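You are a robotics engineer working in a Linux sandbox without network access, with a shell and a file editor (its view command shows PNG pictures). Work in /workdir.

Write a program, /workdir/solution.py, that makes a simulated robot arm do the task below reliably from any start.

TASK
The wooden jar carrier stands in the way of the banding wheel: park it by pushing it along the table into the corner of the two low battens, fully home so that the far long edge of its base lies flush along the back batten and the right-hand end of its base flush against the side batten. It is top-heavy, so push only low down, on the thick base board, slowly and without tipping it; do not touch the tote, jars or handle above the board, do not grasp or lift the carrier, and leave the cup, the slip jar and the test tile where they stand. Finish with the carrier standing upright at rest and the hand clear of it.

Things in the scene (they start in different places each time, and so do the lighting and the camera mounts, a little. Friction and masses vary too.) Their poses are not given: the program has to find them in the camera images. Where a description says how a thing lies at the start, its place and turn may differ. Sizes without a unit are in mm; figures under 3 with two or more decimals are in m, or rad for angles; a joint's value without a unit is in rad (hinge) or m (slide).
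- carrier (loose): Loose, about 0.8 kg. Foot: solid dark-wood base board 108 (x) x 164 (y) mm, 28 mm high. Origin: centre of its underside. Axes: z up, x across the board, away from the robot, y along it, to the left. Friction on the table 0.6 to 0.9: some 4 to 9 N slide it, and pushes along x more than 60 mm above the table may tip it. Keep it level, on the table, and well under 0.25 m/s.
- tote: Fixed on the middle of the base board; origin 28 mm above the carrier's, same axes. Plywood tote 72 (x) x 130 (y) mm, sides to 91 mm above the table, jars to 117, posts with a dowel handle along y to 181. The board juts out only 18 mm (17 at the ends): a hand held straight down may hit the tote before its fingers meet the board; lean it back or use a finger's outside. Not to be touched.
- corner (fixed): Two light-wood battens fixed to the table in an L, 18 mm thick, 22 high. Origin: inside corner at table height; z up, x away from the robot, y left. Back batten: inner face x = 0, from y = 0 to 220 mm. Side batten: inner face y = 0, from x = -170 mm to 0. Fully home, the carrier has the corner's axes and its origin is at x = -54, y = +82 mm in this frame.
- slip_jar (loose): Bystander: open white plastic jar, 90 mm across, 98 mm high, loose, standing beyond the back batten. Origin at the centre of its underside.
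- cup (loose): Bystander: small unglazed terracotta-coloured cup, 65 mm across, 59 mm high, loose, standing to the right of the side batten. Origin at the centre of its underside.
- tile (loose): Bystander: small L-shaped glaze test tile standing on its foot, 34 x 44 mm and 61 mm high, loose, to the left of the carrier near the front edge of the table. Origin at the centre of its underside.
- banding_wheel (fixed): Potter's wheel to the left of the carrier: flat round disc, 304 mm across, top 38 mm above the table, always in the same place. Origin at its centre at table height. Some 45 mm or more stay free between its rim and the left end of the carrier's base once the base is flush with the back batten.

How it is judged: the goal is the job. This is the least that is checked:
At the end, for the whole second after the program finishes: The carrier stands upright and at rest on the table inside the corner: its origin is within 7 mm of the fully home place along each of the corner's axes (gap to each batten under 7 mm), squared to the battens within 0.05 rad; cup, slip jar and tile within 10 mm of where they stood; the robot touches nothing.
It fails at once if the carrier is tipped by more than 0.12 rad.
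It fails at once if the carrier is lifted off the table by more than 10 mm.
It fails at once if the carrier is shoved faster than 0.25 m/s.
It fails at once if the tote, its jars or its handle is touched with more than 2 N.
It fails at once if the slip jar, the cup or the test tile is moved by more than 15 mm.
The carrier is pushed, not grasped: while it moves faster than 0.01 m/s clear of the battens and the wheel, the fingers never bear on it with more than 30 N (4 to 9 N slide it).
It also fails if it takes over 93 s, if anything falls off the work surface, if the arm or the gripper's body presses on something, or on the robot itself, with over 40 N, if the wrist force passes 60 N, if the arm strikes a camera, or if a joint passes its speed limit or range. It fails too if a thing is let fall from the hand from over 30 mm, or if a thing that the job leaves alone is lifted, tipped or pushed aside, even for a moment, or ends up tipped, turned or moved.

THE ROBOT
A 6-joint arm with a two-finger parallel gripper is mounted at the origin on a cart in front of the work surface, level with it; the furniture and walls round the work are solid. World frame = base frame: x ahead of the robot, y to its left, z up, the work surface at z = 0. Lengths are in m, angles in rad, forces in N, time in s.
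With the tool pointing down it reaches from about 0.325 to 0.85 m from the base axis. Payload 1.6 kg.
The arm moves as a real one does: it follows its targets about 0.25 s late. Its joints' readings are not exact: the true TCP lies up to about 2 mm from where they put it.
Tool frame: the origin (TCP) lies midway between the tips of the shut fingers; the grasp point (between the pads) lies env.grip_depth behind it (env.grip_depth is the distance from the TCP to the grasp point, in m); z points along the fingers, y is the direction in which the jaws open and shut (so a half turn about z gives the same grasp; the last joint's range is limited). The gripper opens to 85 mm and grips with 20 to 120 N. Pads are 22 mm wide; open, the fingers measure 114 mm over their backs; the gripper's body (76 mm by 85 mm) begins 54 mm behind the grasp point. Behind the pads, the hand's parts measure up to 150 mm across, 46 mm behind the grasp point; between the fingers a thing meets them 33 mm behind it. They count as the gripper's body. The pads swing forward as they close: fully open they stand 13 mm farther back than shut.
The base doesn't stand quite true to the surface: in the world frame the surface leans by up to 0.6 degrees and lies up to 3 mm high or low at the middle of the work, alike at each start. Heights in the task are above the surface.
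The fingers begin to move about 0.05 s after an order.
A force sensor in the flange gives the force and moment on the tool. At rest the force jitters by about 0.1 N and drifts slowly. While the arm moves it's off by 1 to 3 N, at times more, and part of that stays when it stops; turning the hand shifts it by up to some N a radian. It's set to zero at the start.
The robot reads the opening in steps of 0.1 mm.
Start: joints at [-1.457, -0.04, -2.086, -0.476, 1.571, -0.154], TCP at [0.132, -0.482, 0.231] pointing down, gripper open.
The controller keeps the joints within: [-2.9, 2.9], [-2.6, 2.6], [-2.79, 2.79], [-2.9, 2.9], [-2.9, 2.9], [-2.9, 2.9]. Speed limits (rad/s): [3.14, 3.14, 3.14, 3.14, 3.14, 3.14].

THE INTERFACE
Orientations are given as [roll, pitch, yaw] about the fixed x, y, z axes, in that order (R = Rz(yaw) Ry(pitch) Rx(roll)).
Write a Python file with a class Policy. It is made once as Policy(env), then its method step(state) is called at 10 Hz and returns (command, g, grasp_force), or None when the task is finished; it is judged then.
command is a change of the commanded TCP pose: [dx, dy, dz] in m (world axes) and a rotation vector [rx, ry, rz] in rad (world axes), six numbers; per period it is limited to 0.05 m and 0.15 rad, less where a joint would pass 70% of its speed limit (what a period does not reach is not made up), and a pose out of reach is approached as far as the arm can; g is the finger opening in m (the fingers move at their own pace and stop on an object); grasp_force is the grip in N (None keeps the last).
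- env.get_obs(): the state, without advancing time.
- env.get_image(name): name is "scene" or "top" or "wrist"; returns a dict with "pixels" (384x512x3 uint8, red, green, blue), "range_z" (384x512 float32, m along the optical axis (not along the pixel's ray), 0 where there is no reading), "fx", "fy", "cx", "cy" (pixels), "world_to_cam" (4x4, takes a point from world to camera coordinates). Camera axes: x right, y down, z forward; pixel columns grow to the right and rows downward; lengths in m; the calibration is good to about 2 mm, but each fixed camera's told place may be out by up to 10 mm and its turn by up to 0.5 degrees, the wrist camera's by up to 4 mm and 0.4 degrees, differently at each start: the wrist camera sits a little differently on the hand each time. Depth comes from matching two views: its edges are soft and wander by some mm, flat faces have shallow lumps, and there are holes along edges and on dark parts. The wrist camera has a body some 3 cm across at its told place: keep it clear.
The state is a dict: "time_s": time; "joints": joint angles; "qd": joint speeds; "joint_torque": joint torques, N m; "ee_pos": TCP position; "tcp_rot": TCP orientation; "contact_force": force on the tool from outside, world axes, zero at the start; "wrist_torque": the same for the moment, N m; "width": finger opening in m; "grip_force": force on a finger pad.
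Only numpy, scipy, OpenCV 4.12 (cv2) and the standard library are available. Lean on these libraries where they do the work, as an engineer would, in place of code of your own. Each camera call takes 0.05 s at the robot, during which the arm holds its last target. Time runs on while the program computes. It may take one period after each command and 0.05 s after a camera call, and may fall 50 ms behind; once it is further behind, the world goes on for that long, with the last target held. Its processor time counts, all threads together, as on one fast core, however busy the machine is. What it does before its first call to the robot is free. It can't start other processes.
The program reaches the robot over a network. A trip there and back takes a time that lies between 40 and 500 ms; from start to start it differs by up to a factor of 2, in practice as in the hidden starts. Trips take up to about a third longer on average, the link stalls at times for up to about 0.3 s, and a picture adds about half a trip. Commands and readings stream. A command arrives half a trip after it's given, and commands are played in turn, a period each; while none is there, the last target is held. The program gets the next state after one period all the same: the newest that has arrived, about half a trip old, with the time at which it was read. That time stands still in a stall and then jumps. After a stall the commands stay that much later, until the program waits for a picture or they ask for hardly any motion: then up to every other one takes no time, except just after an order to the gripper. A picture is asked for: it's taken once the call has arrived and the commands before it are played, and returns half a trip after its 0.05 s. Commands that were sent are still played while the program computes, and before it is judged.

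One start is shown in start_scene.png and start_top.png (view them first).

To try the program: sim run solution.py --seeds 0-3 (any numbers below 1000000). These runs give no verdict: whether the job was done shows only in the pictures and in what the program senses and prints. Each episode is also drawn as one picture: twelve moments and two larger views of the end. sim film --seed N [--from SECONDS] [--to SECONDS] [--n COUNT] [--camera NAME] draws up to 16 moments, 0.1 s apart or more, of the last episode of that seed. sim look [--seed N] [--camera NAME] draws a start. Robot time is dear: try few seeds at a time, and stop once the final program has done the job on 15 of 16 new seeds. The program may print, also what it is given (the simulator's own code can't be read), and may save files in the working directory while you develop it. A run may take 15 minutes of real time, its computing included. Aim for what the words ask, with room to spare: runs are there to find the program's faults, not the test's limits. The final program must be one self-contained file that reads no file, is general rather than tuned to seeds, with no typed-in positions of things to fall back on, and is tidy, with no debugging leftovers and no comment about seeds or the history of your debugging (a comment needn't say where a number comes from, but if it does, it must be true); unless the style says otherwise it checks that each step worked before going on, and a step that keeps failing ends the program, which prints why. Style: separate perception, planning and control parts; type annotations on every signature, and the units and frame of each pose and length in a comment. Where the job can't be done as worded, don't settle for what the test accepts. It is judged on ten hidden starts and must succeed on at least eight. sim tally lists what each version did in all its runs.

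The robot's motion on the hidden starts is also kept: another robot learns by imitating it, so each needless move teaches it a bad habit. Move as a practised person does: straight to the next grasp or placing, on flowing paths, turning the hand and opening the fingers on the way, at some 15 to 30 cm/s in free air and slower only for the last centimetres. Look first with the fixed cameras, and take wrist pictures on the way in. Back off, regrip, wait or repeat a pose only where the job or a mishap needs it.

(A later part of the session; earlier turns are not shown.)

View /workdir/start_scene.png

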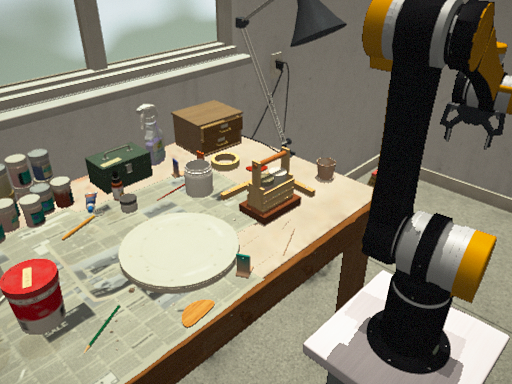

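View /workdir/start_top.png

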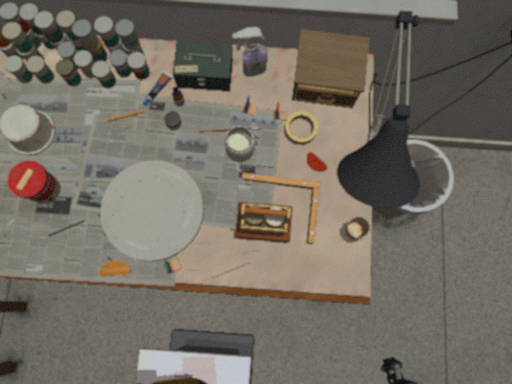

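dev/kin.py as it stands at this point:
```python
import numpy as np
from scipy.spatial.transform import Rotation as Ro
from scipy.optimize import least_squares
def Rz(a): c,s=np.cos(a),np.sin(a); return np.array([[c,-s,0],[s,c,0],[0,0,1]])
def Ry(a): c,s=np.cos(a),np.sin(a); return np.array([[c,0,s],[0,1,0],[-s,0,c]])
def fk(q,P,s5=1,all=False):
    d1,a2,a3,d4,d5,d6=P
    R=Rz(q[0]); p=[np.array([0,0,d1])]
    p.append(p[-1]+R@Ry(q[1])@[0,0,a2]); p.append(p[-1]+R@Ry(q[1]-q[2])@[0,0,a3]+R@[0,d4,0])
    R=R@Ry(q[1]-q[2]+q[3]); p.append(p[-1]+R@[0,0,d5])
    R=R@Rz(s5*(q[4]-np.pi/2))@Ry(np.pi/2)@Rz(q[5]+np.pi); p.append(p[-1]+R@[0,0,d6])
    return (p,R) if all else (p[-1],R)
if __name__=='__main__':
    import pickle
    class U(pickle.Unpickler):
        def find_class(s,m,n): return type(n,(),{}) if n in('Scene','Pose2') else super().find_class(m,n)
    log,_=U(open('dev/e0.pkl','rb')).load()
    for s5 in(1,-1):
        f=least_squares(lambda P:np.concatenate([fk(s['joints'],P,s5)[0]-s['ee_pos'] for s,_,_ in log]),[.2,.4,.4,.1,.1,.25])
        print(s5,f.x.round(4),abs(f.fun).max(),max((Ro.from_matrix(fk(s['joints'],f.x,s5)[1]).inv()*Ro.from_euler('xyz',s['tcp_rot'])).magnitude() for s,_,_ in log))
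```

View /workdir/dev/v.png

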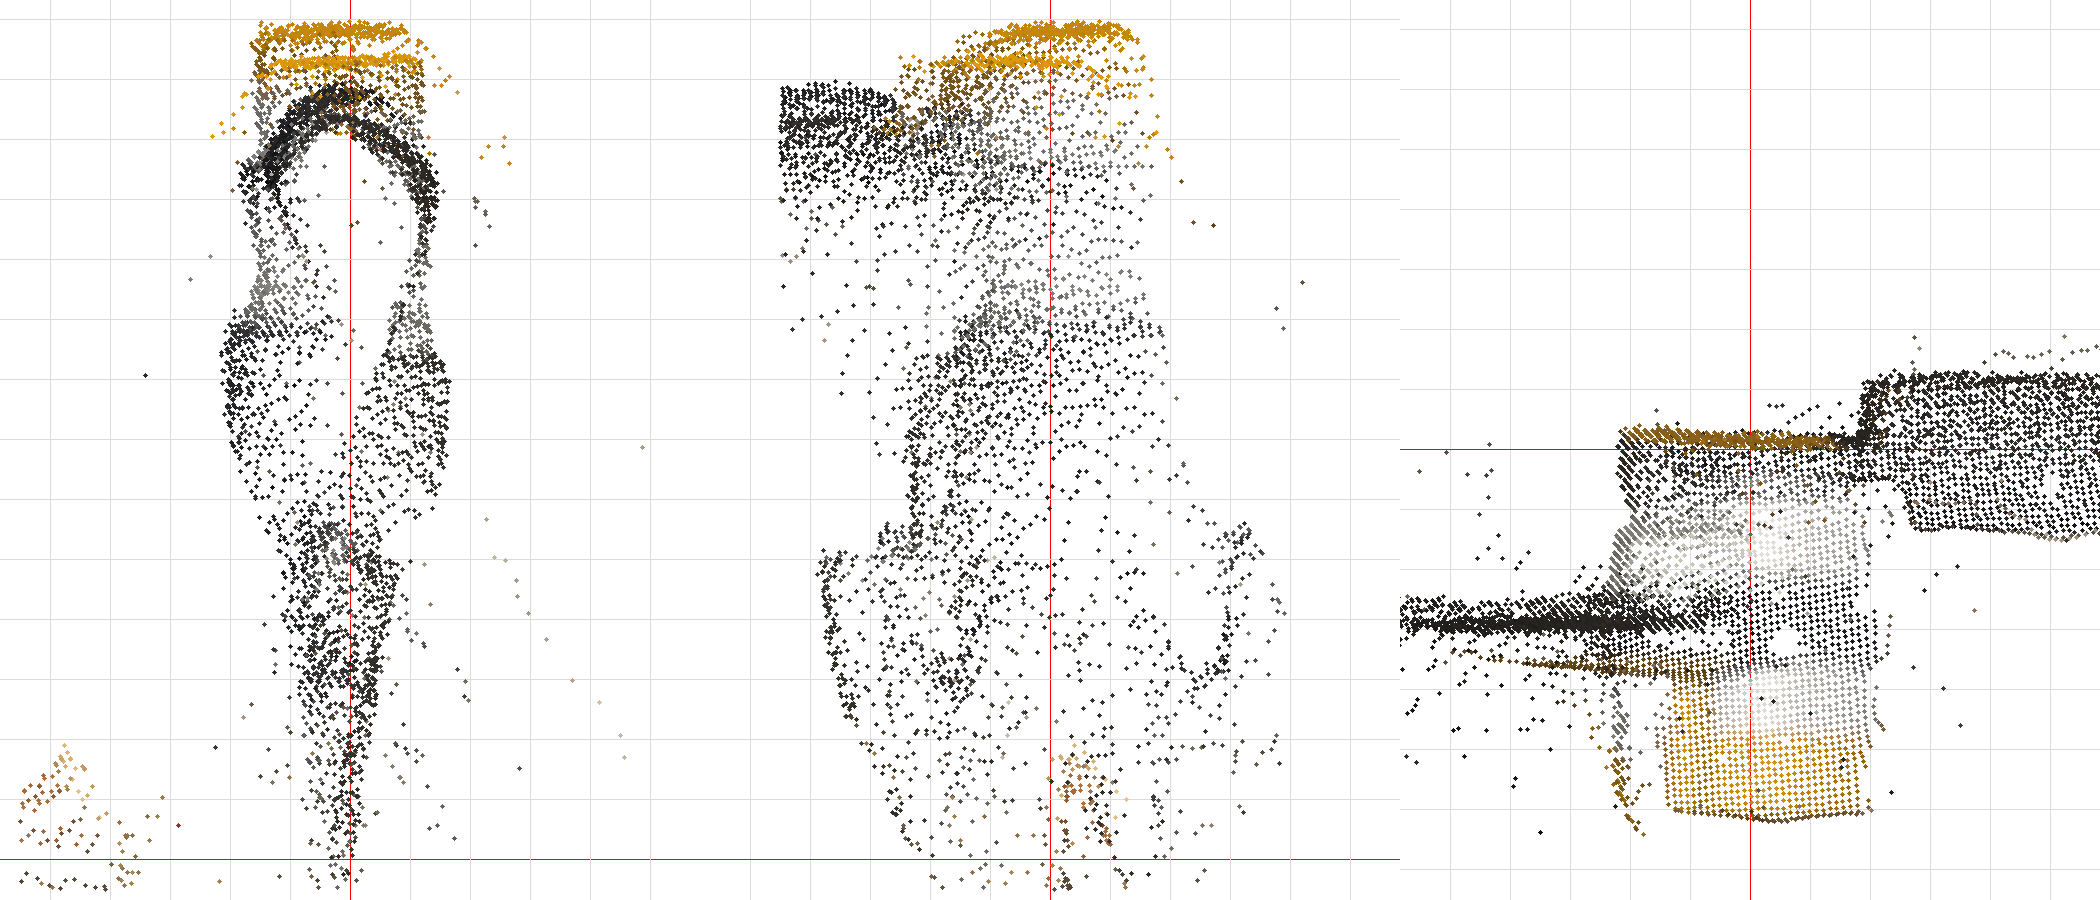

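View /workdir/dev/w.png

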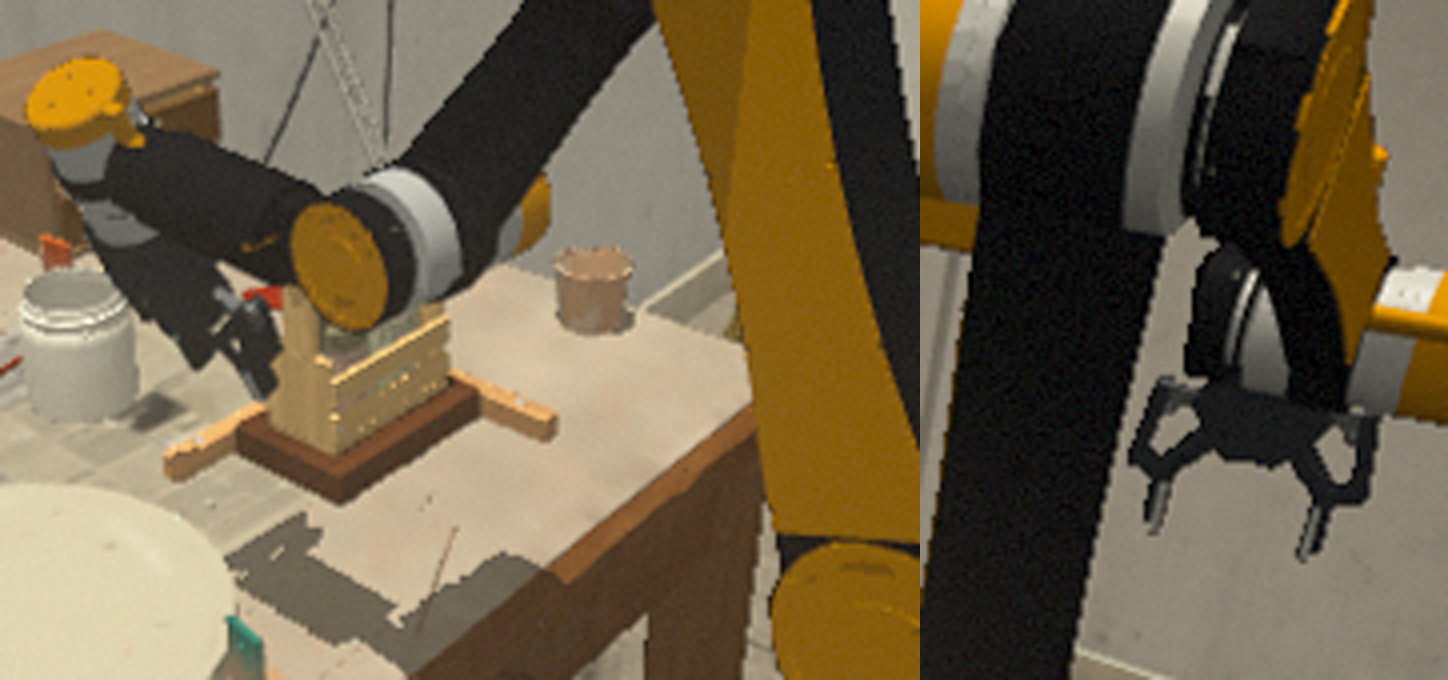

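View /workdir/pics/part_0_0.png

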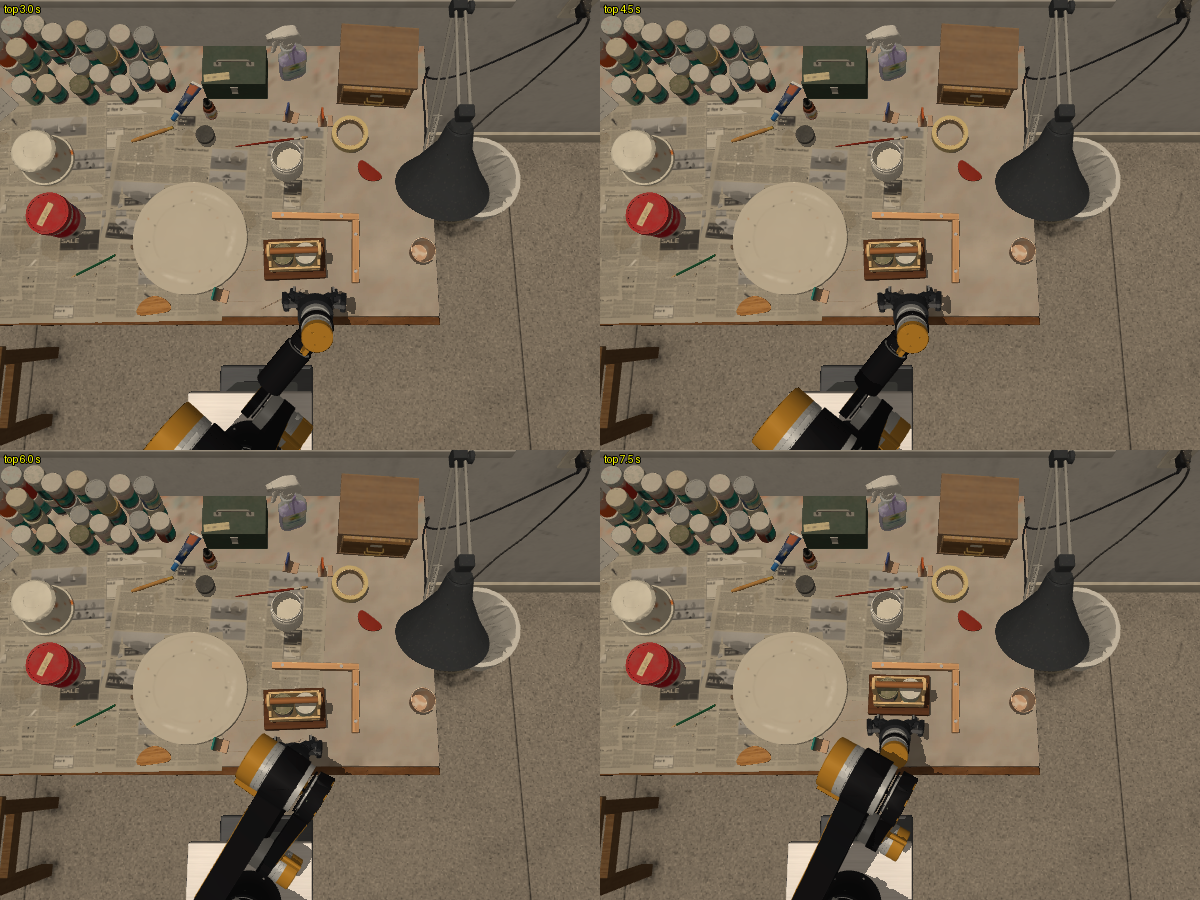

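```bash
cd /workdir; cat > solution.py <<'E'
"""Park the jar carrier in the corner of the two battens with two low, two-finger pushes.

The top camera finds the corner and the carrier, and a wrist picture on the way in places them
relative to the arm. The hand, leaning back, pushes the near edge of the base board up to the
back batten, swings round, and pushes the left end up to the side batten. Each push ends on
force and is checked in a wrist picture.

Units are m, rad, s and N. Frames:
  world    robot base: x ahead, y left, z up; a "height" is measured above the table surface
  corner   inside corner of the battens: x towards the back batten, y left
  carrier  centre of the board's underside: x across the board, y along it
  tool     TCP: z along the fingers, y along the jaws' travel, x towards the wrist camera
"""
from __future__ import annotations

from dataclasses import dataclass
from typing import Any, Callable, Generator, Optional, Sequence

import cv2
import numpy as np
from scipy.interpolate import BSpline, PchipInterpolator
from scipy.optimize import least_squares
from scipy.spatial.transform import Rotation

cv2.setNumThreads(1)

Array = np.ndarray
Box = tuple[float, float, float, float]  # x min, x max, y min, y max; m, in its thing's frame

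# Shapes, m. Board and tote are in the carrier frame, battens and HOME in the corner frame.
BOARD: Box = (-0.054, 0.054, -0.082, 0.082)
TOTE: Box = (-0.036, 0.036, -0.065, 0.065)
BATTENS: tuple[Box, Box] = ((0.0, 0.018, -0.018, 0.220), (-0.170, 0.018, -0.018, 0.0))
BOARD_HEIGHT = 0.028
BATTEN_HEIGHT = 0.022
HOME = np.array([-0.054, 0.082])


class TaskError(Exception):
    """A step that cannot be completed; the message says why."""


def turn(angle: float) -> Array:
    """Planar rotation matrix for an angle in rad."""
    return np.array([[np.cos(angle), -np.sin(angle)], [np.sin(angle), np.cos(angle)]])


@dataclass(frozen=True)
class Pose2:
    """A frame on the table, given in a parent frame (the world unless stated)."""

    xy: Array  # m
    yaw: float  # rad

    def to_parent(self, points: Array) -> Array:
        """Points (m) from this frame into the parent frame."""
        return points @ turn(self.yaw).T + self.xy

    def to_local(self, points: Array) -> Array:
        """Points (m) from the parent frame into this frame."""
        return (points - self.xy) @ turn(self.yaw)


@dataclass(frozen=True)
class Scene:
    """Where the work stands, in the world frame."""

    corner: Pose2
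    carrier: Pose2
    table_z: float  # m, under the carrier

    @property
    def gaps(self) -> Array:
        """How far (m) the carrier's origin is from home, towards the back and the side batten."""
        return (self.corner.to_local(self.carrier.xy) - HOME) * (-1, 1)

    @property
    def skew(self) -> float:
        """The carrier's yaw in the corner frame, rad."""
        return self.carrier.yaw - self.corner.yaw

    def with_gaps(self, back: float, side: float) -> Scene:
        """The same scene with the carrier square to the battens, at these gaps (m)."""
        origin = self.corner.to_parent(HOME + (-back, side))
        return Scene(self.corner, Pose2(origin, self.corner.yaw), self.table_z)


# ------------------------------------------------------------------------------ perception

SEARCH_AREA: Box = (0.30, 0.90, -0.60, 0.45)  # m, world: the table within the arm's reach
SEARCH_CELL = 0.004  # m
SEARCH_YAWS = np.arange(-0.48, 0.49, 0.06)  # rad, world
SLICE = 0.012  # m, height at which outlines are traced: about half way up board and battens
TALL = 0.045  # m, height: above the board, the battens and the wheel
OVERHEAD = 0.20  # m, height: above the carrier's handle; things this high only overhang the work
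INLIER = 0.003  # m, between an outline point and the fitted shape
MIN_OUTLINE = 15  # outline points that must lie on each fitted shape


def box_distance(points: Array, boxes: Sequence[Box]) -> Array:
    """Signed distance (m, negative inside) from xy points to boxes in the same frame."""
    x, y = points[..., 0], points[..., 1]
    return np.min([np.maximum(np.maximum(x0 - x, x - x1), np.maximum(y0 - y, y - y1))
                   for x0, x1, y0, y1 in boxes], axis=0)


class DepthView:
    """One depth picture as world points, with their heights above the table seen in it."""

    def __init__(self, image: dict[str, Any]) -> None:
        # The median closes single-pixel holes and takes out speckle.
        depth = cv2.medianBlur(image["range_z"].astype(np.float32), 3)
        cam_to_world = np.linalg.inv(image["world_to_cam"])
        rows, cols = np.indices(depth.shape, dtype=np.float32)
        in_camera = cv2.merge([(cols - float(image["cx"])) / float(image["fx"]) * depth,
                               (rows - float(image["cy"])) / float(image["fy"]) * depth, depth])
        self.points = cv2.transform(in_camera, cam_to_world[:3])  # m, world
        self.eye = cam_to_world[:3, 3]  # m, world
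        self.valid = depth > 0
        self.plane = self._fit_table()  # z = a x + b y + c; m, world
        self.height = self.points[..., 2] - self.table_z(self.points)  # m

    def table_z(self, xy: Array) -> Array:
        """World z (m) of the table under world points (m)."""
        return xy[..., 0] * self.plane[0] + xy[..., 1] * self.plane[1] + self.plane[2]

    def _fit_table(self) -> Array:
        """Coefficients of the table plane, by least squares on a shrinking band round it."""
        points = self.points[::4, ::4][self.valid[::4, ::4]].astype(float)
        points = points[(np.abs(points[:, 2]) < 0.025) & (box_distance(points, [SEARCH_AREA]) < 0)]
        if len(points) < 300:
            raise TaskError("the table is not in view")
        design = np.column_stack([points[:, :2], np.ones(len(points))])
        plane = np.array([0.0, 0.0, np.percentile(points[:, 2], 35)])
        for band in (0.010, 0.006, 0.004, 0.003):  # m
            near = np.abs(points[:, 2] - design @ plane) < band
            plane = np.linalg.lstsq(design[near], points[near, 2], rcond=None)[0]
        return plane

    def height_map(self) -> Array:
        """Greatest height (m) in each cell of SEARCH_AREA, indexed [x, y]; NaN where unseen."""
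        x0, x1, y0, y1 = SEARCH_AREA
        grid = np.full((round((x1 - x0) / SEARCH_CELL), round((y1 - y0) / SEARCH_CELL)), np.nan)
        keep = (self.valid & (self.height < OVERHEAD)
                & (box_distance(self.points, [SEARCH_AREA]) < -SEARCH_CELL))
        cells = np.rint((self.points[keep][:, :2] - (x0, y0)) / SEARCH_CELL).astype(int)
        np.fmax.at(grid, (cells[:, 0], cells[:, 1]), self.height[keep])
        return grid

    def outline(self) -> Array:
        """World points (m) round the low things, where the picture's height crosses SLICE."""
        spoilt = (~self.valid | (self.height > TALL) | (self.height < -SLICE)).astype(np.uint8)
        usable = cv2.dilate(spoilt, np.ones((3, 3), np.uint8)) == 0
        above = self.height > SLICE
        crossings = []
        for down, right in ((1, 0), (0, 1)):
            a, b = np.s_[:-1, :-1], np.s_[down:down - 1 or None, right:right - 1 or None]
            cross = np.nonzero(usable[a] & usable[b] & (above[a] != above[b]))
            first, second = self.height[a][cross], self.height[b][cross]
            share = ((SLICE - first) / (second - first))[:, None]
            crossings.append(self.points[a][cross] * (1 - share) + self.points[b][cross] * share)
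        return np.concatenate(crossings)

    def miss(self, outline: Array, boxes: Sequence[Box], top: float, pose: Pose2) -> Array:
        """By how much (m) the lines of sight to outline points miss a shape `top` m high.

        A line grazes the shape either at SLICE, on a side facing the camera, or at `top`, on an
        edge facing away. `pose` places the shape in the world.
        """
        raised = outline + (self.eye - outline) * (top - SLICE) / (self.eye[2] - outline[:, 2:])
        return box_distance(pose.to_local(np.stack([outline, raised])[..., :2]), boxes).min(axis=0)


def match_shape(layers: Sequence[tuple[Array, Callable[[Array], Array]]], reach: float,
                allowed: Callable[[Array], Array]) -> tuple[Pose2, float]:
    """Coarse world pose of a shape in the height map, and its score from 0 to 1.

    Each layer pairs a mask of the map with the region (a test on points in the shape's frame,
    within `reach` m of its origin) that the mask should fill. `allowed` tests world origins.
    """
    span = round(reach / SEARCH_CELL)
    offsets = np.moveaxis(np.mgrid[-span:span + 1, -span:span + 1], 0, -1) * SEARCH_CELL
    origins = np.moveaxis(np.indices(layers[0][0].shape), 0, -1) * SEARCH_CELL + SEARCH_AREA[::2]
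    permitted = allowed(origins)
    best = (Pose2(origins[0, 0], 0.0), 0.0)
    for yaw in SEARCH_YAWS:
        local = offsets @ turn(yaw)
        score = permitted.astype(np.float32)
        for mask, region in layers:
            kernel = region(local).astype(np.float32)
            score *= cv2.filter2D(mask.astype(np.float32), -1, kernel / kernel.sum(),
                                  borderType=cv2.BORDER_CONSTANT)
        cell = np.unravel_index(np.argmax(score), score.shape)
        if score[cell] > best[1]:
            best = (Pose2(origins[cell], float(yaw)), float(score[cell]))
    return best


def fit_scene(view: DepthView, expected: Scene, corner_yaw_known: bool = False) -> Scene:
    """The scene fitted to a picture's outlines; `expected` may be out by some 25 mm.

    Battens and board are fitted together, since their outlines merge when they touch.
    """
    start = np.array([*expected.corner.xy, expected.corner.yaw,
                      *expected.carrier.xy, expected.carrier.yaw])
    # A light pull towards the expected poses holds whatever the picture does not show.
    pull = np.array([0.2, 0.2, 2.0 if corner_yaw_known else 0.02, 0.1, 0.1, 0.01])

    def misses(params: Array, points: Array) -> Array:
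        return np.array([view.miss(points, BATTENS, BATTEN_HEIGHT, Pose2(params[:2], params[2])),
                         view.miss(points, [BOARD], BOARD_HEIGHT, Pose2(params[3:5], params[5]))])

    def residuals(params: Array, points: Array) -> Array:
        return np.concatenate([misses(params, points).min(axis=0), pull * (params - start)])

    outline, params = view.outline(), start
    for gate in (0.028, 0.012, 0.006):  # m
        points = outline[np.abs(misses(params, outline).min(axis=0)) < gate]
        points = points[::1 + len(points) // 500]
        params = least_squares(residuals, params, args=(points,), loss="cauchy", f_scale=gate / 4,
                               x_scale=(0.001, 0.001, 0.01) * 2, ftol=1e-3, gtol=None,
                               max_nfev=15).x
    on_shape = np.abs(misses(params, points)) < INLIER
    if on_shape.sum(axis=1).min() < MIN_OUTLINE or on_shape.any(axis=0).mean() < 0.65:
        raise TaskError("the outlines in the picture do not match the battens and the board")
    return Scene(Pose2(params[:2], float(params[2])), Pose2(params[3:5], float(params[5])),
                 float(view.table_z(params[3:5])))


def survey(view: DepthView) -> Scene:
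    """The scene found in a picture of the whole table."""
    grid = view.height_map()
    bare = ~(grid > SLICE)
    low = (grid > SLICE) & (grid < TALL)

    def ring(boxes: Sequence[Box]) -> Callable[[Array], Array]:
        return lambda p: np.abs(box_distance(p, boxes) - 0.012) < 0.006

    corner, score = match_shape(
        [(low, lambda p: box_distance(p, BATTENS) < 0), (bare, ring(BATTENS))],
        0.25, lambda p: np.ones(p.shape[:2], bool))
    if score < 0.5:
        raise TaskError("the battens were not found")
    open_side: Box = (-0.35, -0.04, 0.04, 0.30)  # m, corner frame: inside the L
    carrier, score = match_shape(
        [(grid > TALL, lambda p: box_distance(p, [TOTE]) < 0),
         (low, lambda p: (box_distance(p, [BOARD]) < 0) & (box_distance(p, [TOTE]) > 0)),
         (bare, ring([BOARD]))],
        0.13, lambda p: box_distance(corner.to_local(p), [open_side]) < 0)
    if score < 0.15:
        raise TaskError("the carrier was not found")
    return fit_scene(view, Scene(corner, carrier, 0.0))


# -------------------------------------------------------------------------------- planning
# A hand pose is [x, y, z, yaw, tilt x, tilt y] in the world frame: the TCP (m), the yaw of the
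# downward-pointing tool (rad), and a horizontal rotation vector (rad) that then leans it.

PERIOD = 0.1  # s
OPENING = 0.066  # m, between the pads: both fingertips fit on the board's short end
TIP_SETBACK = 0.007  # m, tool frame: fingertips behind the TCP at that opening
TIP_HALF_WIDTH = 0.010  # m, tool frame, along x
PUSH_HEIGHT = 0.015  # m, of the fingertips' centre: the middle of the board's edge
STANDOFF = 0.011  # m, from the board when the fingertips come down to that height
CREEP_ZONE = 0.005  # m, before the expected stop: the wrist camera's and the arm's uncertainty
STROKE_RISE = 0.0012  # m, over a stroke: the wrist gives under load and would press the board down
SIDE_DRIFT = 0.3  # m to the right per m ahead in the first push, for room beside the wheel
FREE_SPEED, LANDING_SPEED, PUSH_SPEED, CREEP_SPEED = 0.27, 0.07, 0.045, 0.005  # m/s
TURN_SPEED = 1.3  # rad/s
ACCELERATION = 0.6  # m/s^2

# Arm dimensions (m), fitted to its joint and TCP readings.
SHOULDER_Z, SIDE_OFFSET, WRIST_LINK, TOOL_LENGTH = 0.2438, 0.0766, 0.2033, 0.2221
# Least distance (m) of the first wrist joint from the base axis, for its housing to clear the
# column, and from the shoulder, for the elbow to stay in range.
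COLUMN_LIMIT, ELBOW_LIMIT = 0.105, 0.126


def orientation(hand: Array) -> Rotation:
    """World orientation of the tool in one hand pose, or in each of a path's."""
    zero = np.zeros_like(hand[..., 3])
    tilt = Rotation.from_rotvec(np.stack([hand[..., 4], hand[..., 5], zero], axis=-1))
    return tilt * Rotation.from_euler("xyz", np.stack([zero + np.pi, zero, hand[..., 3]], axis=-1))


def fold_margin(path: Array) -> float:
    """Least room (m) that hand poses leave before the arm folds up against itself."""
    fingers = orientation(path).apply([0.0, 0.0, 1.0])
    wrist = path[:, :3] - TOOL_LENGTH * fingers
    base_yaw = (np.arctan2(wrist[:, 1], wrist[:, 0])
                - np.arcsin(SIDE_OFFSET / np.hypot(wrist[:, 0], wrist[:, 1])))
    shoulder_axis = np.column_stack([-np.sin(base_yaw), np.cos(base_yaw), np.zeros(len(path))])
    link = np.cross(shoulder_axis, fingers)
    joint = wrist + WRIST_LINK * link / np.linalg.norm(link, axis=1, keepdims=True)
    radius = joint[:, 0] * np.cos(base_yaw) + joint[:, 1] * np.sin(base_yaw)
    return float(min(radius.min() - COLUMN_LIMIT,
                     np.hypot(radius, joint[:, 2] - SHOULDER_Z).min() - ELBOW_LIMIT))


@dataclass(frozen=True)
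class Stance:
    """How the hand meets one side of the board, in the carrier frame."""

    contact: tuple[float, float]  # m, midway between the fingertips
    heading: float  # rad, direction of the push
    yaw: float  # rad, of the tool
    lean: float  # rad, back from the tote
    roll: float = 0.0  # rad, about the direction of the push

    def hand(self, carrier: Pose2, z: float, back: float = 0.0, left: float = 0.0) -> Array:
        """Hand pose with the fingertips at world `z`, `back` and `left` of the contact (m)."""
        ahead, across = turn(carrier.yaw + self.heading).T
        tips = (carrier.to_parent(np.array(self.contact)) + left * across
                - (back + TIP_HALF_WIDTH * np.cos(self.lean)) * ahead)
        pose = np.array([*tips, z, carrier.yaw + self.yaw,
                         *(self.roll * ahead - self.lean * across)])
        pose[:3] += orientation(pose).apply([0.0, 0.0, TIP_SETBACK])
        return pose


def front_stance(cramped: float) -> Stance:
    """Stance at the near edge; from `cramped` 0 to 1 it moves the wrist away from the base."""
    return Stance((BOARD[0], 0.006 - 0.014 * cramped), heading=0.0, yaw=0.0,
                  lean=0.44 - 0.12 * cramped, roll=0.09 * cramped)


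# At the left end the camera is turned away from the carrier, whose post stands close there.
LEFT_STANCE = Stance((-0.004, BOARD[3]), heading=-np.pi / 2, yaw=np.pi / 2, lean=0.38)


@dataclass(frozen=True)
class Push:
    """One planned push, up to where the hand starts to feel for the batten."""

    stance: Stance
    path: Array  # hand poses, one for each period
    landing: int  # index in the path at which the fingertips stand off the board
    direction: Array  # unit vector, world xy
    outcome: Scene


def blend(control: Sequence[Array]) -> Array:
    """Dense hand poses on a smooth curve from the first control pose to the last."""
    degree = min(3, len(control) - 1)
    knots = np.pad(np.linspace(0, 1, len(control) - degree + 1), degree, mode="edge")
    return BSpline(knots, np.array(control), degree)(np.linspace(0, 1, 100))


def schedule(curve: Array, limits: Array, end_speed: float = 0.0) -> Array:
    """Time (s) at each pose of a curve run from rest within the speed limits (m/s) along it."""
    steps = np.diff(curve, axis=0)
    lengths = np.maximum(np.linalg.norm(steps[:, :3], axis=1),
                         np.linalg.norm(steps[:, 3:], axis=1) * FREE_SPEED / TURN_SPEED) + 1e-9
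    squared = np.concatenate([[0.0], limits[1:-1], [end_speed]]) ** 2
    gain = 2 * ACCELERATION * np.concatenate([[0.0], np.cumsum(lengths)])
    squared = np.minimum(np.minimum.accumulate(squared - gain) + gain,
                         np.minimum.accumulate((squared + gain)[::-1])[::-1] - gain)
    speeds = np.sqrt(np.maximum(squared, 0.0))
    return np.concatenate([[0.0], np.cumsum(2 * lengths / (speeds[1:] + speeds[:-1]))])


def sample(curve: Array, times: Array) -> Array:
    """A scheduled curve as one hand pose for each period."""
    count = int(np.ceil(times[-1] / PERIOD))
    return PchipInterpolator(times, curve)(np.linspace(0, times[-1], count + 1)[1:])


def free_path(control: Sequence[Array]) -> Array:
    """Hand poses, one for each period, through free air from rest to rest."""
    curve = blend(control)
    return sample(curve, schedule(curve, np.full(len(curve), FREE_SPEED)))


def push_z(scene: Scene) -> float:
    """World z (m) of the fingertips in a push.

    The table's nominal z of 0 and the wrist camera's reading are about equally good.
    """
    return PUSH_HEIGHT + scene.table_z / 2


def front_landing(scene: Scene, stance: Stance) -> list[Array]:
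    """Control poses down to the near edge, coming in low from the right, where the arm has room."""
    z = push_z(scene)
    return [stance.hand(scene.carrier, z + 0.022, back=0.022, left=-0.035),
            stance.hand(scene.carrier, z, back=0.020, left=-0.004),
            stance.hand(scene.carrier, z, back=STANDOFF)]


def choose_front_stance(scene: Scene) -> Stance:
    """The stance farthest from the tote in which the arm comfortably reaches the near edge."""
    for cramped in np.linspace(0, 1, 5):
        stance = front_stance(cramped)
        if fold_margin(np.array(front_landing(scene, stance))) > 0.02:
            break
    return stance


def front_view(scene: Scene) -> Array:
    """Hand pose on the way to the near edge that shows the board and both battens."""
    return choose_front_stance(scene).hand(scene.carrier, 0.115, back=0.025, left=-0.135)


def left_view(scene: Scene) -> Array:
    """Hand pose above the gap to the wheel that shows the left end and the back batten."""
    return LEFT_STANCE.hand(scene.carrier, 0.095, back=0.040, left=-0.008)


def swing_pose(scene: Scene) -> Array:
    """Control pose for going round the carrier's near left corner, above the tile's height."""
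    pose = (front_stance(0.0).hand(scene.carrier, 0.0) + left_view(scene)) / 2
    pose[:3] = (*scene.carrier.to_parent(np.array([-0.115, 0.125])), 0.115)
    return pose


def plan_approach(hand: Array, scene: Scene) -> Array:
    """Path from the start to the front view, keeping high until past the cup."""
    view = front_view(scene)
    via = (hand + 2 * view) / 3
    via[2] = (hand[2] + view[2]) / 2
    return free_path([hand, via, view])


def plan_return(hand: Array, scene: Scene) -> Array:
    """Path from the left view back round to the front view."""
    beside = front_stance(0.0).hand(scene.carrier, 0.115, back=0.055)
    return free_path([hand, swing_pose(scene), beside, front_view(scene)])


def plan_push(hand: Array, scene: Scene, stance: Stance, landing: Sequence[Array],
              outcome: Scene) -> Push:
    """Land behind the board and flow on into the stroke that steers it towards `outcome`."""
    start, end = scene.carrier, outcome.carrier
    direction = turn(end.yaw + stance.heading)[:, 0]
    travel = float((end.xy - start.xy) @ direction)
    approach = blend([hand, *landing])
    stroke = []
    for distance in np.linspace(-STANDOFF, max(travel, 0.0) - CREEP_ZONE, 40)[1:]:
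        done = float(np.clip(distance / max(travel - CREEP_ZONE, CREEP_ZONE), 0.0, 1.0))
        origin = start.xy + (end.xy - start.xy) * max(distance, 0.0) / max(travel, CREEP_ZONE)
        carrier = Pose2(origin, start.yaw + (end.yaw - start.yaw) * min(done / 0.8, 1.0))
        stroke.append(stance.hand(carrier, push_z(scene) + STROKE_RISE * np.sqrt(done),
                                  back=max(-distance, 0.0)))
    curve = np.vstack([approach, stroke])
    if fold_margin(curve) < 0:
        raise TaskError("the carrier stands too close to the robot's base to push it from there")
    clearance = approach[:, 2] - approach[-1, 2]  # m, above the pushing height
    limits = np.concatenate([np.interp(clearance, (0.015, 0.05), (LANDING_SPEED, FREE_SPEED)),
                             np.full(len(stroke), PUSH_SPEED)])
    times = schedule(curve, limits, CREEP_SPEED)
    return Push(stance, sample(curve, times), int(times[len(approach) - 1] / PERIOD), direction,
                outcome)


def plan_back_push(hand: Array, scene: Scene) -> Push:
    """Push on the near edge that squares the carrier and brings it to the back batten."""
    back, side = scene.gaps
    drift = np.clip(side - 0.025, 0.0, SIDE_DRIFT * max(back, 0.0))
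    stance = choose_front_stance(scene)
    return plan_push(hand, scene, stance, front_landing(scene, stance),
                     scene.with_gaps(0.0, side - drift))


def plan_side_push(hand: Array, scene: Scene) -> Push:
    """Push on the left end that slides the carrier along the back batten to the side batten."""
    z = push_z(scene)
    landing = [LEFT_STANCE.hand(scene.carrier, z + 0.045, back=0.015),
               LEFT_STANCE.hand(scene.carrier, z, back=0.014),
               LEFT_STANCE.hand(scene.carrier, z, back=STANDOFF)]
    return plan_push(hand, scene, LEFT_STANCE, landing,
                     scene.with_gaps(min(scene.gaps[0], 0.0), 0.0))


def plan_release(hand: Array, push: Push, scene: Scene) -> Array:
    """Path straight back off the board and on to the left view of the carrier as in `scene`."""
    def backed_off(back: float, up: float) -> Array:  # m, from `hand`
        return hand + np.array([*(-back * push.direction), up, 0.0, 0.0, 0.0])

    if push.stance is LEFT_STANCE:
        return free_path([hand, backed_off(0.020, 0.0), backed_off(0.028, 0.04), left_view(scene)])
    return free_path([hand, backed_off(0.028, 0.0), backed_off(0.040, 0.06), swing_pose(scene),
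                      left_view(scene)])


# --------------------------------------------------------------------------------- control

START_TCP = (0.132, -0.482, 0.231)  # m, world: the commanded TCP at the start, pointing down
GRIP_FORCE = 40.0  # N
SEATED_RISE = 7.0  # N, above the sliding force: the board has met the batten
SEATED_FORCE = 12.0  # N, least force that counts as seated
JAM_FORCE = 24.0  # N, ends a stroke early
CREEP_RANGE = 0.020  # m, farthest that the hand feels for a batten
GAP_TOLERANCE = 0.003  # m
SKEW_TOLERANCE = 0.03  # rad
MAX_PUSHES = 5
PICTURE_TRIES = 3

Motion = Generator[Array, None, None]  # yields one hand pose for each period


class Policy:
    """Runs the job as a coroutine of hand poses, and turns those into commands."""

    def __init__(self, env: Any) -> None:
        self.env = env
        self.state: dict[str, Any] = {}
        self.hand: Optional[Array] = None  # the commanded hand pose, world
        self.job = self._park()

    def step(self, state: dict[str, Any]) -> Optional[tuple[Array, float, float]]:
        """The next change of TCP pose (m and rad, world), opening (m) and grip (N)."""
        self.state = state
        if self.hand is None:
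            self.hand = np.array([*START_TCP, state["tcp_rot"][2], 0.0, 0.0])
        try:
            target = next(self.job)
        except StopIteration:
            return None
        except TaskError as error:
            print(f"Stopped: {error}.")
            return None
        rotation = (orientation(target) * orientation(self.hand).inv()).as_rotvec()
        command = np.concatenate([target[:3] - self.hand[:3], rotation])
        self.hand = target
        return command, OPENING, GRIP_FORCE

    def _park(self) -> Motion:
        """Push the carrier to the back batten, then to the side batten, checking each push."""
        scene = self._look("top", survey)
        yield from plan_approach(self.hand, scene)
        scene = self._look("wrist", lambda view: fit_scene(view, scene))
        push = plan_back_push(self.hand, scene)
        for count in range(1, MAX_PUSHES + 1):
            expected = yield from self._push(push)
            yield from plan_release(self.hand, push, expected)
            scene = self._look("wrist", lambda view: fit_scene(view, expected, True))
            back, side = scene.gaps
            report = (f"{back * 1000:.1f} mm from the back batten, {side * 1000:.1f} mm from the "
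                      f"side batten, {scene.skew:.3f} rad off square")
            flush = back < GAP_TOLERANCE and abs(scene.skew) < SKEW_TOLERANCE
            if flush and side < GAP_TOLERANCE:
                print(f"Parked: {report}.")
                return
            if count == MAX_PUSHES:
                raise TaskError(f"after {count} pushes the carrier is still {report}")
            if flush:
                push = plan_side_push(self.hand, scene)
            else:
                yield from plan_return(self.hand, scene)
                scene = self._look("wrist", lambda view: fit_scene(view, scene))
                push = plan_back_push(self.hand, scene)

    def _look(self, camera: str, interpret: Callable[[DepthView], Scene]) -> Scene:
        """The scene as `interpret` finds it in a picture; a poor picture is taken again."""
        reason = ""
        for _ in range(PICTURE_TRIES):
            try:
                return interpret(DepthView(self.env.get_image(camera)))
            except TaskError as error:
                reason = str(error)
        raise TaskError(f"{reason} ({camera} camera)")

    def _push(self, push: Push) -> Generator[Array, None, Scene]:
        """Push until the force shows that the board has stopped; returns the scene to expect."""
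        # The sensor's zero shifts as the hand turns, so it is taken afresh while landing.
        forces = []  # N, world
        for index, pose in enumerate(push.path):
            forces.append(np.array(self.state["contact_force"]))
            zero = np.median(forces[:push.landing + 1][-5:], axis=0)
            if np.linalg.norm(forces[-1] - zero) > JAM_FORCE:
                return self._scene_at_fingertips(push)
            yield pose

        def load(force: Array) -> Array:  # N, against the push
            return (zero - force)[..., :2] @ push.direction

        seated = max(np.median(load(np.array(forces[-7:]))) + SEATED_RISE, SEATED_FORCE)
        advance = np.array([*push.direction * CREEP_SPEED * PERIOD, 0.0, 0.0, 0.0, 0.0])
        limit = self.hand[:2] @ push.direction + CREEP_RANGE
        last_reading = None
        while load(self.state["contact_force"]) < seated and self.hand[:2] @ push.direction < limit:
            # While the link stalls there is no news of the force, so the hand waits.
            fresh = self.state["time_s"] != last_reading
            last_reading = self.state["time_s"]
            yield self.hand + advance * fresh
        return push.outcome

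    def _scene_at_fingertips(self, push: Push) -> Scene:
        """The scene to expect when a stroke has been cut short where the TCP now is."""
        scene = push.outcome
        goal = push.stance.hand(scene.carrier, push_z(scene))
        shortfall = self.state["ee_pos"][:2] - goal[:2]  # m, world
        return Scene(scene.corner, Pose2(scene.carrier.xy + shortfall, scene.carrier.yaw),
                     scene.table_z)
E
cat > dev/off.py <<'E'
import sys,pickle,time; sys.path[:0]=['.','dev']
import solution as S
from solution import *
import kin
np.set_printoptions(suppress=True,precision=3,linewidth=170)
class U(pickle.Unpickler):
    def find_class(s,m,n): return getattr(S,n) if n in('Scene','Pose2') else super().find_class(m,n)
for i in range(12):
    im=pickle.load(open(f'dev/g{i}.pkl','rb'))['top']; t=time.process_time(); v=DepthView(im); sc=survey(v); t=time.process_time()-t
    p=v.points[(v.height>.048)&(v.height<.08)&(box_distance(v.points,[(.33,.46,-.02,.16)])<0)]
    print(i,'%.2f'%t,sc.corner,sc.carrier.xy,sc.gaps,round(sc.skew,3),'tile',p[:,:2].min(0),p[:,:2].max(0))
log,ims=U(open('dev/e0.pkl','rb')).load()
for k,(im,exp) in enumerate(ims[1:7]):
    if k>=2: exp=Scene(first.corner,first.carrier,0).with_gaps(0,.054 if k<4 else 0)
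    res=[]
    for j in range(30):
        r=np.random.default_rng(j); d=r.uniform(-1,1,2)*(.018 if k<2 else .005); e=r.uniform(-1,1,2)*((.003,.003) if k<2 else (.005,.02))
        g=Scene(Pose2(exp.corner.xy+d,exp.corner.yaw),Pose2(exp.carrier.xy+d+e,exp.carrier.yaw+r.normal()*.015),0)
        t=time.process_time()
        try: sc=fit_scene(DepthView(im),g,k>=2)
        except TaskError as ex: print(ex); continue
        res.append([*sc.gaps*1e3,sc.skew,sc.corner.yaw,*sc.carrier.xy,time.process_time()-t])
    if k==0: first=sc
    print(k,np.median(res,0),np.ptp(res,axis=0))
E
OMP_NUM_THREADS=1 python3 dev/off.py
```

```text
0 0.18 Pose2(xy=array([ 0.637, -0.305]), yaw=0.02742877627534264) [ 0.493 -0.171] [0.086 0.056] -0.167 tile [0.364 0.097] [0.384 0.105]
1 0.18 Pose2(xy=array([ 0.603, -0.27 ]), yaw=-0.02822134012672168) [ 0.498 -0.115] [0.056 0.07 ] 0.06 tile [0.402 0.087] [0.418 0.093]
Traceback (most recent call last):
  File "/workdir/dev/off.py", line 11, in <module>
    print(i,'%.2f'%t,sc.corner,sc.carrier.xy,sc.gaps,round(sc.skew,3),'tile',p[:,:2].min(0),p[:,:2].max(0))
                                                                             ~~~~~~~~~~~^^^
ValueError: zero-size array to reduction operation minimum which has no identity
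```

```bash
cd /workdir; sed -i 's/v.height>.048)&(v.height<.08)&(box_distance(v.points,\[(.33,.46,-.02,.16)\])<0)\]/v.height>.02)\&(v.height<.08)\&(box_distance(v.points,[(.33,.44,-.02,.16)])<0)\&(np.hypot(v.points[...,0]-.55,v.points[...,1]-.158)>.16)]/; s/p\[:,:2\].min(0),p\[:,:2\].max(0)/p[:,:2].min(0,initial=9),p[:,:2].max(0,initial=-9)/' dev/off.py; OMP_NUM_THREADS=1 python3 dev/off.py
cat > dev/clear.py <<'E'
import sys; sys.path[:0]=['.','dev']
from solution import *
import kin
np.set_printoptions(suppress=True,precision=3,linewidth=170)
def boxpts(x,y0,y1,z0,z1): return np.array([[a,b,-c] for a in(-x,0,x) for b in np.linspace(y0,y1,4) for c in np.linspace(z0,z1,5)])
tips=np.vstack([boxpts(.011,s*.033,s*.045,.007,.04) for s in(1,-1)])
rest=np.vstack([boxpts(.018,-.075,.075,.060,.11),boxpts(.038,-.043,.043,.073,.18),boxpts(.014,-.055,.055,.04,.06)])
cam=np.array([[.0686,-.018,-.143]])
def sd(p,lo,hi): d=np.maximum(np.array(lo)-p,p-np.array(hi)); return np.linalg.norm(np.maximum(d,0),axis=-1)+np.minimum(d.max(-1),0)
def loc(pose,p): return np.column_stack([pose.to_local(p[:,:2]),p[:,2]])
def tote(l): return np.min([sd(l,(-.036,-.065,.028),(.036,.065,.091)),sd(l,(-.03,-.06,.028),(.03,.06,.117)),sd(l,(-.016,-.065,.028),(.016,-.055,.181)),sd(l,(-.016,.055,.028),(.016,.065,.181)),sd(l,(-.009,-.07,.158),(.009,.07,.178))])
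def lag(P):
    P=np.vstack([P,[P[-1]]*3]);o=[];x=P[0].copy()
    for p in P: x=x+(p-x)*.55;o.append(x)
    return np.array(o)
worst={};r=np.random.default_rng(0);fail=0;T=[];cr=[]
def note(k,v,info):
    if k not in worst or v<worst[k][0]: worst[k]=(v,info)
KP=[0.2438,0.3672,0.3435,0.0766,0.2033,0.2221]
for n in range(150):
    co=Pose2(np.array([r.uniform(.575,.68),r.uniform(-.355,-.268)]),r.uniform(-.11,.11))
    if n%3==0: co=Pose2(np.array([r.uniform(.575,.59),r.uniform(-.28,-.268)]),co.yaw)
    sc=Scene(co,co,0).with_gaps(r.uniform(.05,.09),r.uniform(.045,.075)); sc=Scene(co,Pose2(sc.carrier.xy,co.yaw+r.uniform(-.21,.21)),0)
    info=(co.xy,round(co.yaw,2),sc.carrier.xy,round(sc.skew,2))
    h=np.array([.132,-.482,.231,-1.303,0,0]); A=plan_approach(h,sc)
    try: p1=plan_back_push(A[-1],sc)
    except TaskError as e: fail+=1; print(e,info); continue
    cr.append(p1.stance.lean)
    e=p1.stance.hand(p1.outcome.carrier,.016); B=plan_release(e,p1,p1.outcome); s2=p1.outcome.with_gaps(0,p1.outcome.gaps[1]+.008)
    p2=plan_side_push(B[-1],s2); C=plan_release(LEFT_STANCE.hand(p2.outcome.carrier,.016),p2,p2.outcome); D=plan_return(B[-1],s2)
    T.append([len(x) for x in(A,p1.path,B,p2.path,C)])
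    for name,P,ca in[('app',A,sc.carrier),('land1',p1.path[:p1.landing+2],sc.carrier),('end1',np.array([e]),p1.outcome.carrier),('swing',B,s2.carrier),('land2',p2.path[:p2.landing+2],s2.carrier),('rel',C,p2.outcome.carrier),('ret',D,s2.carrier)]:
        note(name+' fold',fold_margin(P),info)
        if name=='app' or name=='swing' or name=='land1':
            q=np.array([-1.457,-.04,-2.086,-.476,1.571,-.154]) if name=='app' else q
            Q=[]
            for hh in P[::2] if n<30 else []:
                Rr=orientation(hh); q=least_squares(lambda q:(lambda p,M:np.r_[p-hh[:3],.2*(Rotation.from_matrix(M)*Rr.inv()).as_rotvec()])(*kin.fk(q,KP)),q).x;Q.append(q)
            if Q: note(name+' q4',2.9-abs(np.array(Q)[:,3]).max(),info); note(name+' q3',2.79-abs(np.array(Q)[:,2]).max(),info); note(name+' -qd',-abs(np.diff(Q,axis=0)).max()/.2,info)
        for hh in lag(P):
            R=orientation(hh); t=R.apply(tips)+hh[:3]; b=R.apply(rest)+hh[:3]; c=R.apply(cam)+hh[:3]; a=np.vstack([t,b])
            note(name+' tote',tote(loc(ca,a)),info); note(name+' cam',tote(loc(ca,c))-.015,info)
            if name in('app','land1','land2','ret'): note(name+' board',sd(loc(ca,a),(-.054,-.082,0),(.054,.082,.028)).min(),info)
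            note('table',a[:,2].min(),info)
            note(name+' batten',min(sd(loc(co,a),(x0,y0,0),(x1,y1,.022)).min() for x0,x1,y0,y1 in BATTENS),info)
            note(name+' wheel',np.maximum(np.hypot(a[:,0]-.55,a[:,1]-.158)-.152,a[:,2]-.038).min(),info)
            note(name+' tile',sd(a,(.34,.02,0),(.43,.13,.061)).min(),info); note(name+' cup',sd(a,(.41,-.52,0),(.58,-.385,.059)).min(),info)
for k,v in worst.items():
    if v[0]<.03 or 'q' in k: print('%-14s %.3f'%(k,v[0]),v[1])
print(fail,np.mean(T,0),np.unique(np.round(cr,2),return_counts=True))
E
OMP_NUM_THREADS=1 python3 dev/clear.py
```

```text
0 0.18 Pose2(xy=array([ 0.637, -0.305]), yaw=0.02742877627534264) [ 0.493 -0.171] [0.086 0.056] -0.167 tile [0.356 0.093] [0.391 0.119]
1 0.17 Pose2(xy=array([ 0.603, -0.27 ]), yaw=-0.02822134012672168) [ 0.498 -0.115] [0.056 0.07 ] 0.06 tile [0.389 0.086] [0.406 0.103]
2 0.17 Pose2(xy=array([ 0.652, -0.3  ]), yaw=0.09026465475959386) [ 0.511 -0.166] [0.074 0.064] -0.138 tile [0.385 0.096] [0.401 0.108]
3 0.17 Pose2(xy=array([ 0.607, -0.321]), yaw=0.09722718280403077) [ 0.46  -0.197] [0.08  0.056] -0.036 tile [0.352 0.065] [0.386 0.085]
4 0.17 Pose2(xy=array([ 0.603, -0.287]), yaw=-0.018988153651495004) [ 0.48  -0.131] [0.072 0.073] -0.093 tile [0.342 0.069] [0.373 0.087]
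5 0.17 Pose2(xy=array([ 0.624, -0.355]), yaw=-0.021915299487631934) [ 0.519 -0.21 ] [0.054 0.061] -0.083 tile [0.344 0.081] [0.378 0.097]
6 0.17 Pose2(xy=array([ 0.624, -0.325]), yaw=-0.04109856926144456) [ 0.488 -0.182] [0.088 0.055] -0.194 tile [0.348 0.11 ] [0.38  0.131]
7 0.17 Pose2(xy=array([ 0.606, -0.311]), yaw=-0.0002479116747259078) [ 0.478 -0.157] [0.075 0.072] 0.007 tile [0.374 0.054] [0.406 0.074]
8 0.17 Pose2(xy=array([ 0.66 , -0.327]), yaw=-0.07258374264166739) [ 0.541 -0.187] [0.075 0.049] 0.168 tile [0.358 0.077] [0.391 0.095]
9 0.16 Pose2(xy=array([ 0.572, -0.288]), yaw=-0.10072317244270196) [ 0.449 -0.12 ] [0.085 0.073] -0.138 tile [0.33  0.082] [0.409 0.159]
10 0.17 Pose2(xy=array([ 0.677, -0.281]), yaw=0.03773757631908726) [ 0.55  -0.135] [0.067 0.068] 0.182 tile [0.359 0.112] [0.394 0.126]
11 0.17 Pose2(xy=array([ 0.614, -0.286]), yaw=0.04268776430998556) [ 0.494 -0.154] [0.06  0.054] -0.041 tile [0.355 0.108] [0.389 0.129]
0 [54.747 71.369  0.054 -0.003  0.491 -0.114  0.018] [23.317  0.656  0.009  0.011  0.     0.001  0.012]
1 [55.452 70.347  0.059 -0.007  0.491 -0.114  0.019] [12.56  21.179  0.     0.001  0.     0.001  0.007]
2 [-1.518 61.245 -0.013 -0.003  0.551 -0.129  0.017] [ 1.806 38.509  0.035  0.034  0.001  0.043  0.009]
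3 [-0.949 61.52  -0.017 -0.003  0.55  -0.129  0.015] [ 18.554 192.177   0.59    0.      0.018   0.193   0.009]
4 [ 0.005 -0.35   0.008 -0.025  0.548 -0.189  0.017] [6.138 1.907 0.138 0.138 0.    0.    0.015]
5 [ 2.349  1.298 -0.014 -0.003  0.548 -0.189  0.016] [21.504  5.297  0.003  0.     0.     0.     0.005]
the carrier stands too close to the robot's base to push it from there (array([ 0.578, -0.28 ]), 0.03, array([ 0.43 , -0.133]), -0.16)
app fold       0.027 (array([ 0.577, -0.279]), -0.07, array([ 0.481, -0.128]), -0.14)
app q4         1.080 (array([ 0.634, -0.305]), -0.07, array([ 0.519, -0.154]), -0.17)
app q3         0.124 (array([ 0.579, -0.291]), 0.03, array([ 0.47 , -0.145]), -0.2)
app -qd        -1.367 (array([ 0.634, -0.305]), -0.07, array([ 0.519, -0.154]), -0.17)
table          0.008 (array([ 0.584, -0.271]), -0.09, array([ 0.462, -0.115]), -0.16)
land1 fold     0.003 (array([ 0.578, -0.273]), 0.04, array([ 0.444, -0.122]), -0.18)
land1 q4       0.403 (array([ 0.579, -0.291]), 0.03, array([ 0.47 , -0.145]), -0.2)
land1 q3       0.040 (array([ 0.575, -0.27 ]), -0.1, array([ 0.45 , -0.112]), 0.1)
land1 -qd      -1.346 (array([ 0.584, -0.283]), 0.06, array([ 0.461, -0.137]), -0.19)
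land1 tote     0.016 (array([ 0.584, -0.271]), -0.09, array([ 0.462, -0.115]), -0.16)
land1 cam      0.022 (array([ 0.584, -0.271]), -0.09, array([ 0.462, -0.115]), -0.16)
land1 board    0.003 (array([ 0.584, -0.271]), -0.09, array([ 0.462, -0.115]), -0.16)
land1 cup      0.025 (array([ 0.618, -0.355]), 0.05, array([ 0.473, -0.231]), 0.09)
end1 tote      0.012 (array([ 0.582, -0.279]), -0.05, array([ 0.453, -0.119]), 0.11)
end1 cam       0.017 (array([ 0.584, -0.271]), -0.09, array([ 0.462, -0.115]), -0.16)
swing fold     0.019 (array([ 0.576, -0.272]), 0.09, array([ 0.448, -0.15 ]), 0.07)
swing q4       0.641 (array([ 0.585, -0.271]), -0.08, array([ 0.486, -0.124]), 0.17)
swing q3       0.072 (array([ 0.583, -0.277]), 0.1, array([ 0.455, -0.136]), -0.12)
swing -qd      -1.196 (array([ 0.585, -0.271]), -0.08, array([ 0.486, -0.124]), 0.17)
swing tote     0.011 (array([ 0.575, -0.27 ]), -0.1, array([ 0.45 , -0.112]), 0.1)
swing cam      0.020 (array([ 0.578, -0.269]), -0.0, array([ 0.439, -0.126]), 0.09)
land2 tote     0.018 (array([ 0.63 , -0.328]), -0.0, array([ 0.491, -0.173]), -0.06)
land2 board    0.002 (array([ 0.63 , -0.328]), -0.0, array([ 0.491, -0.173]), -0.06)
land2 batten   0.013 (array([ 0.678, -0.282]), 0.06, array([ 0.53 , -0.145]), -0.06)
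land2 wheel    0.007 (array([ 0.585, -0.271]), -0.08, array([ 0.487, -0.115]), -0.06)
land2 tile     0.016 (array([ 0.581, -0.274]), 0.05, array([ 0.462, -0.125]), -0.13)
rel tote       0.018 (array([ 0.578, -0.269]), -0.0, array([ 0.439, -0.126]), 0.09)
rel batten     0.013 (array([ 0.608, -0.322]), -0.0, array([ 0.485, -0.17 ]), -0.14)
ret fold       0.023 (array([ 0.579, -0.277]), 0.09, array([ 0.445, -0.133]), -0.06)
ret tote       0.008 (array([ 0.627, -0.29 ]), -0.07, array([ 0.517, -0.153]), 0.09)
1 [18.349 31.98  19.    20.846  8.   ] (array([0.32, 0.35, 0.38, 0.41, 0.44]), array([ 19,   5,   8,  10, 107]))
```

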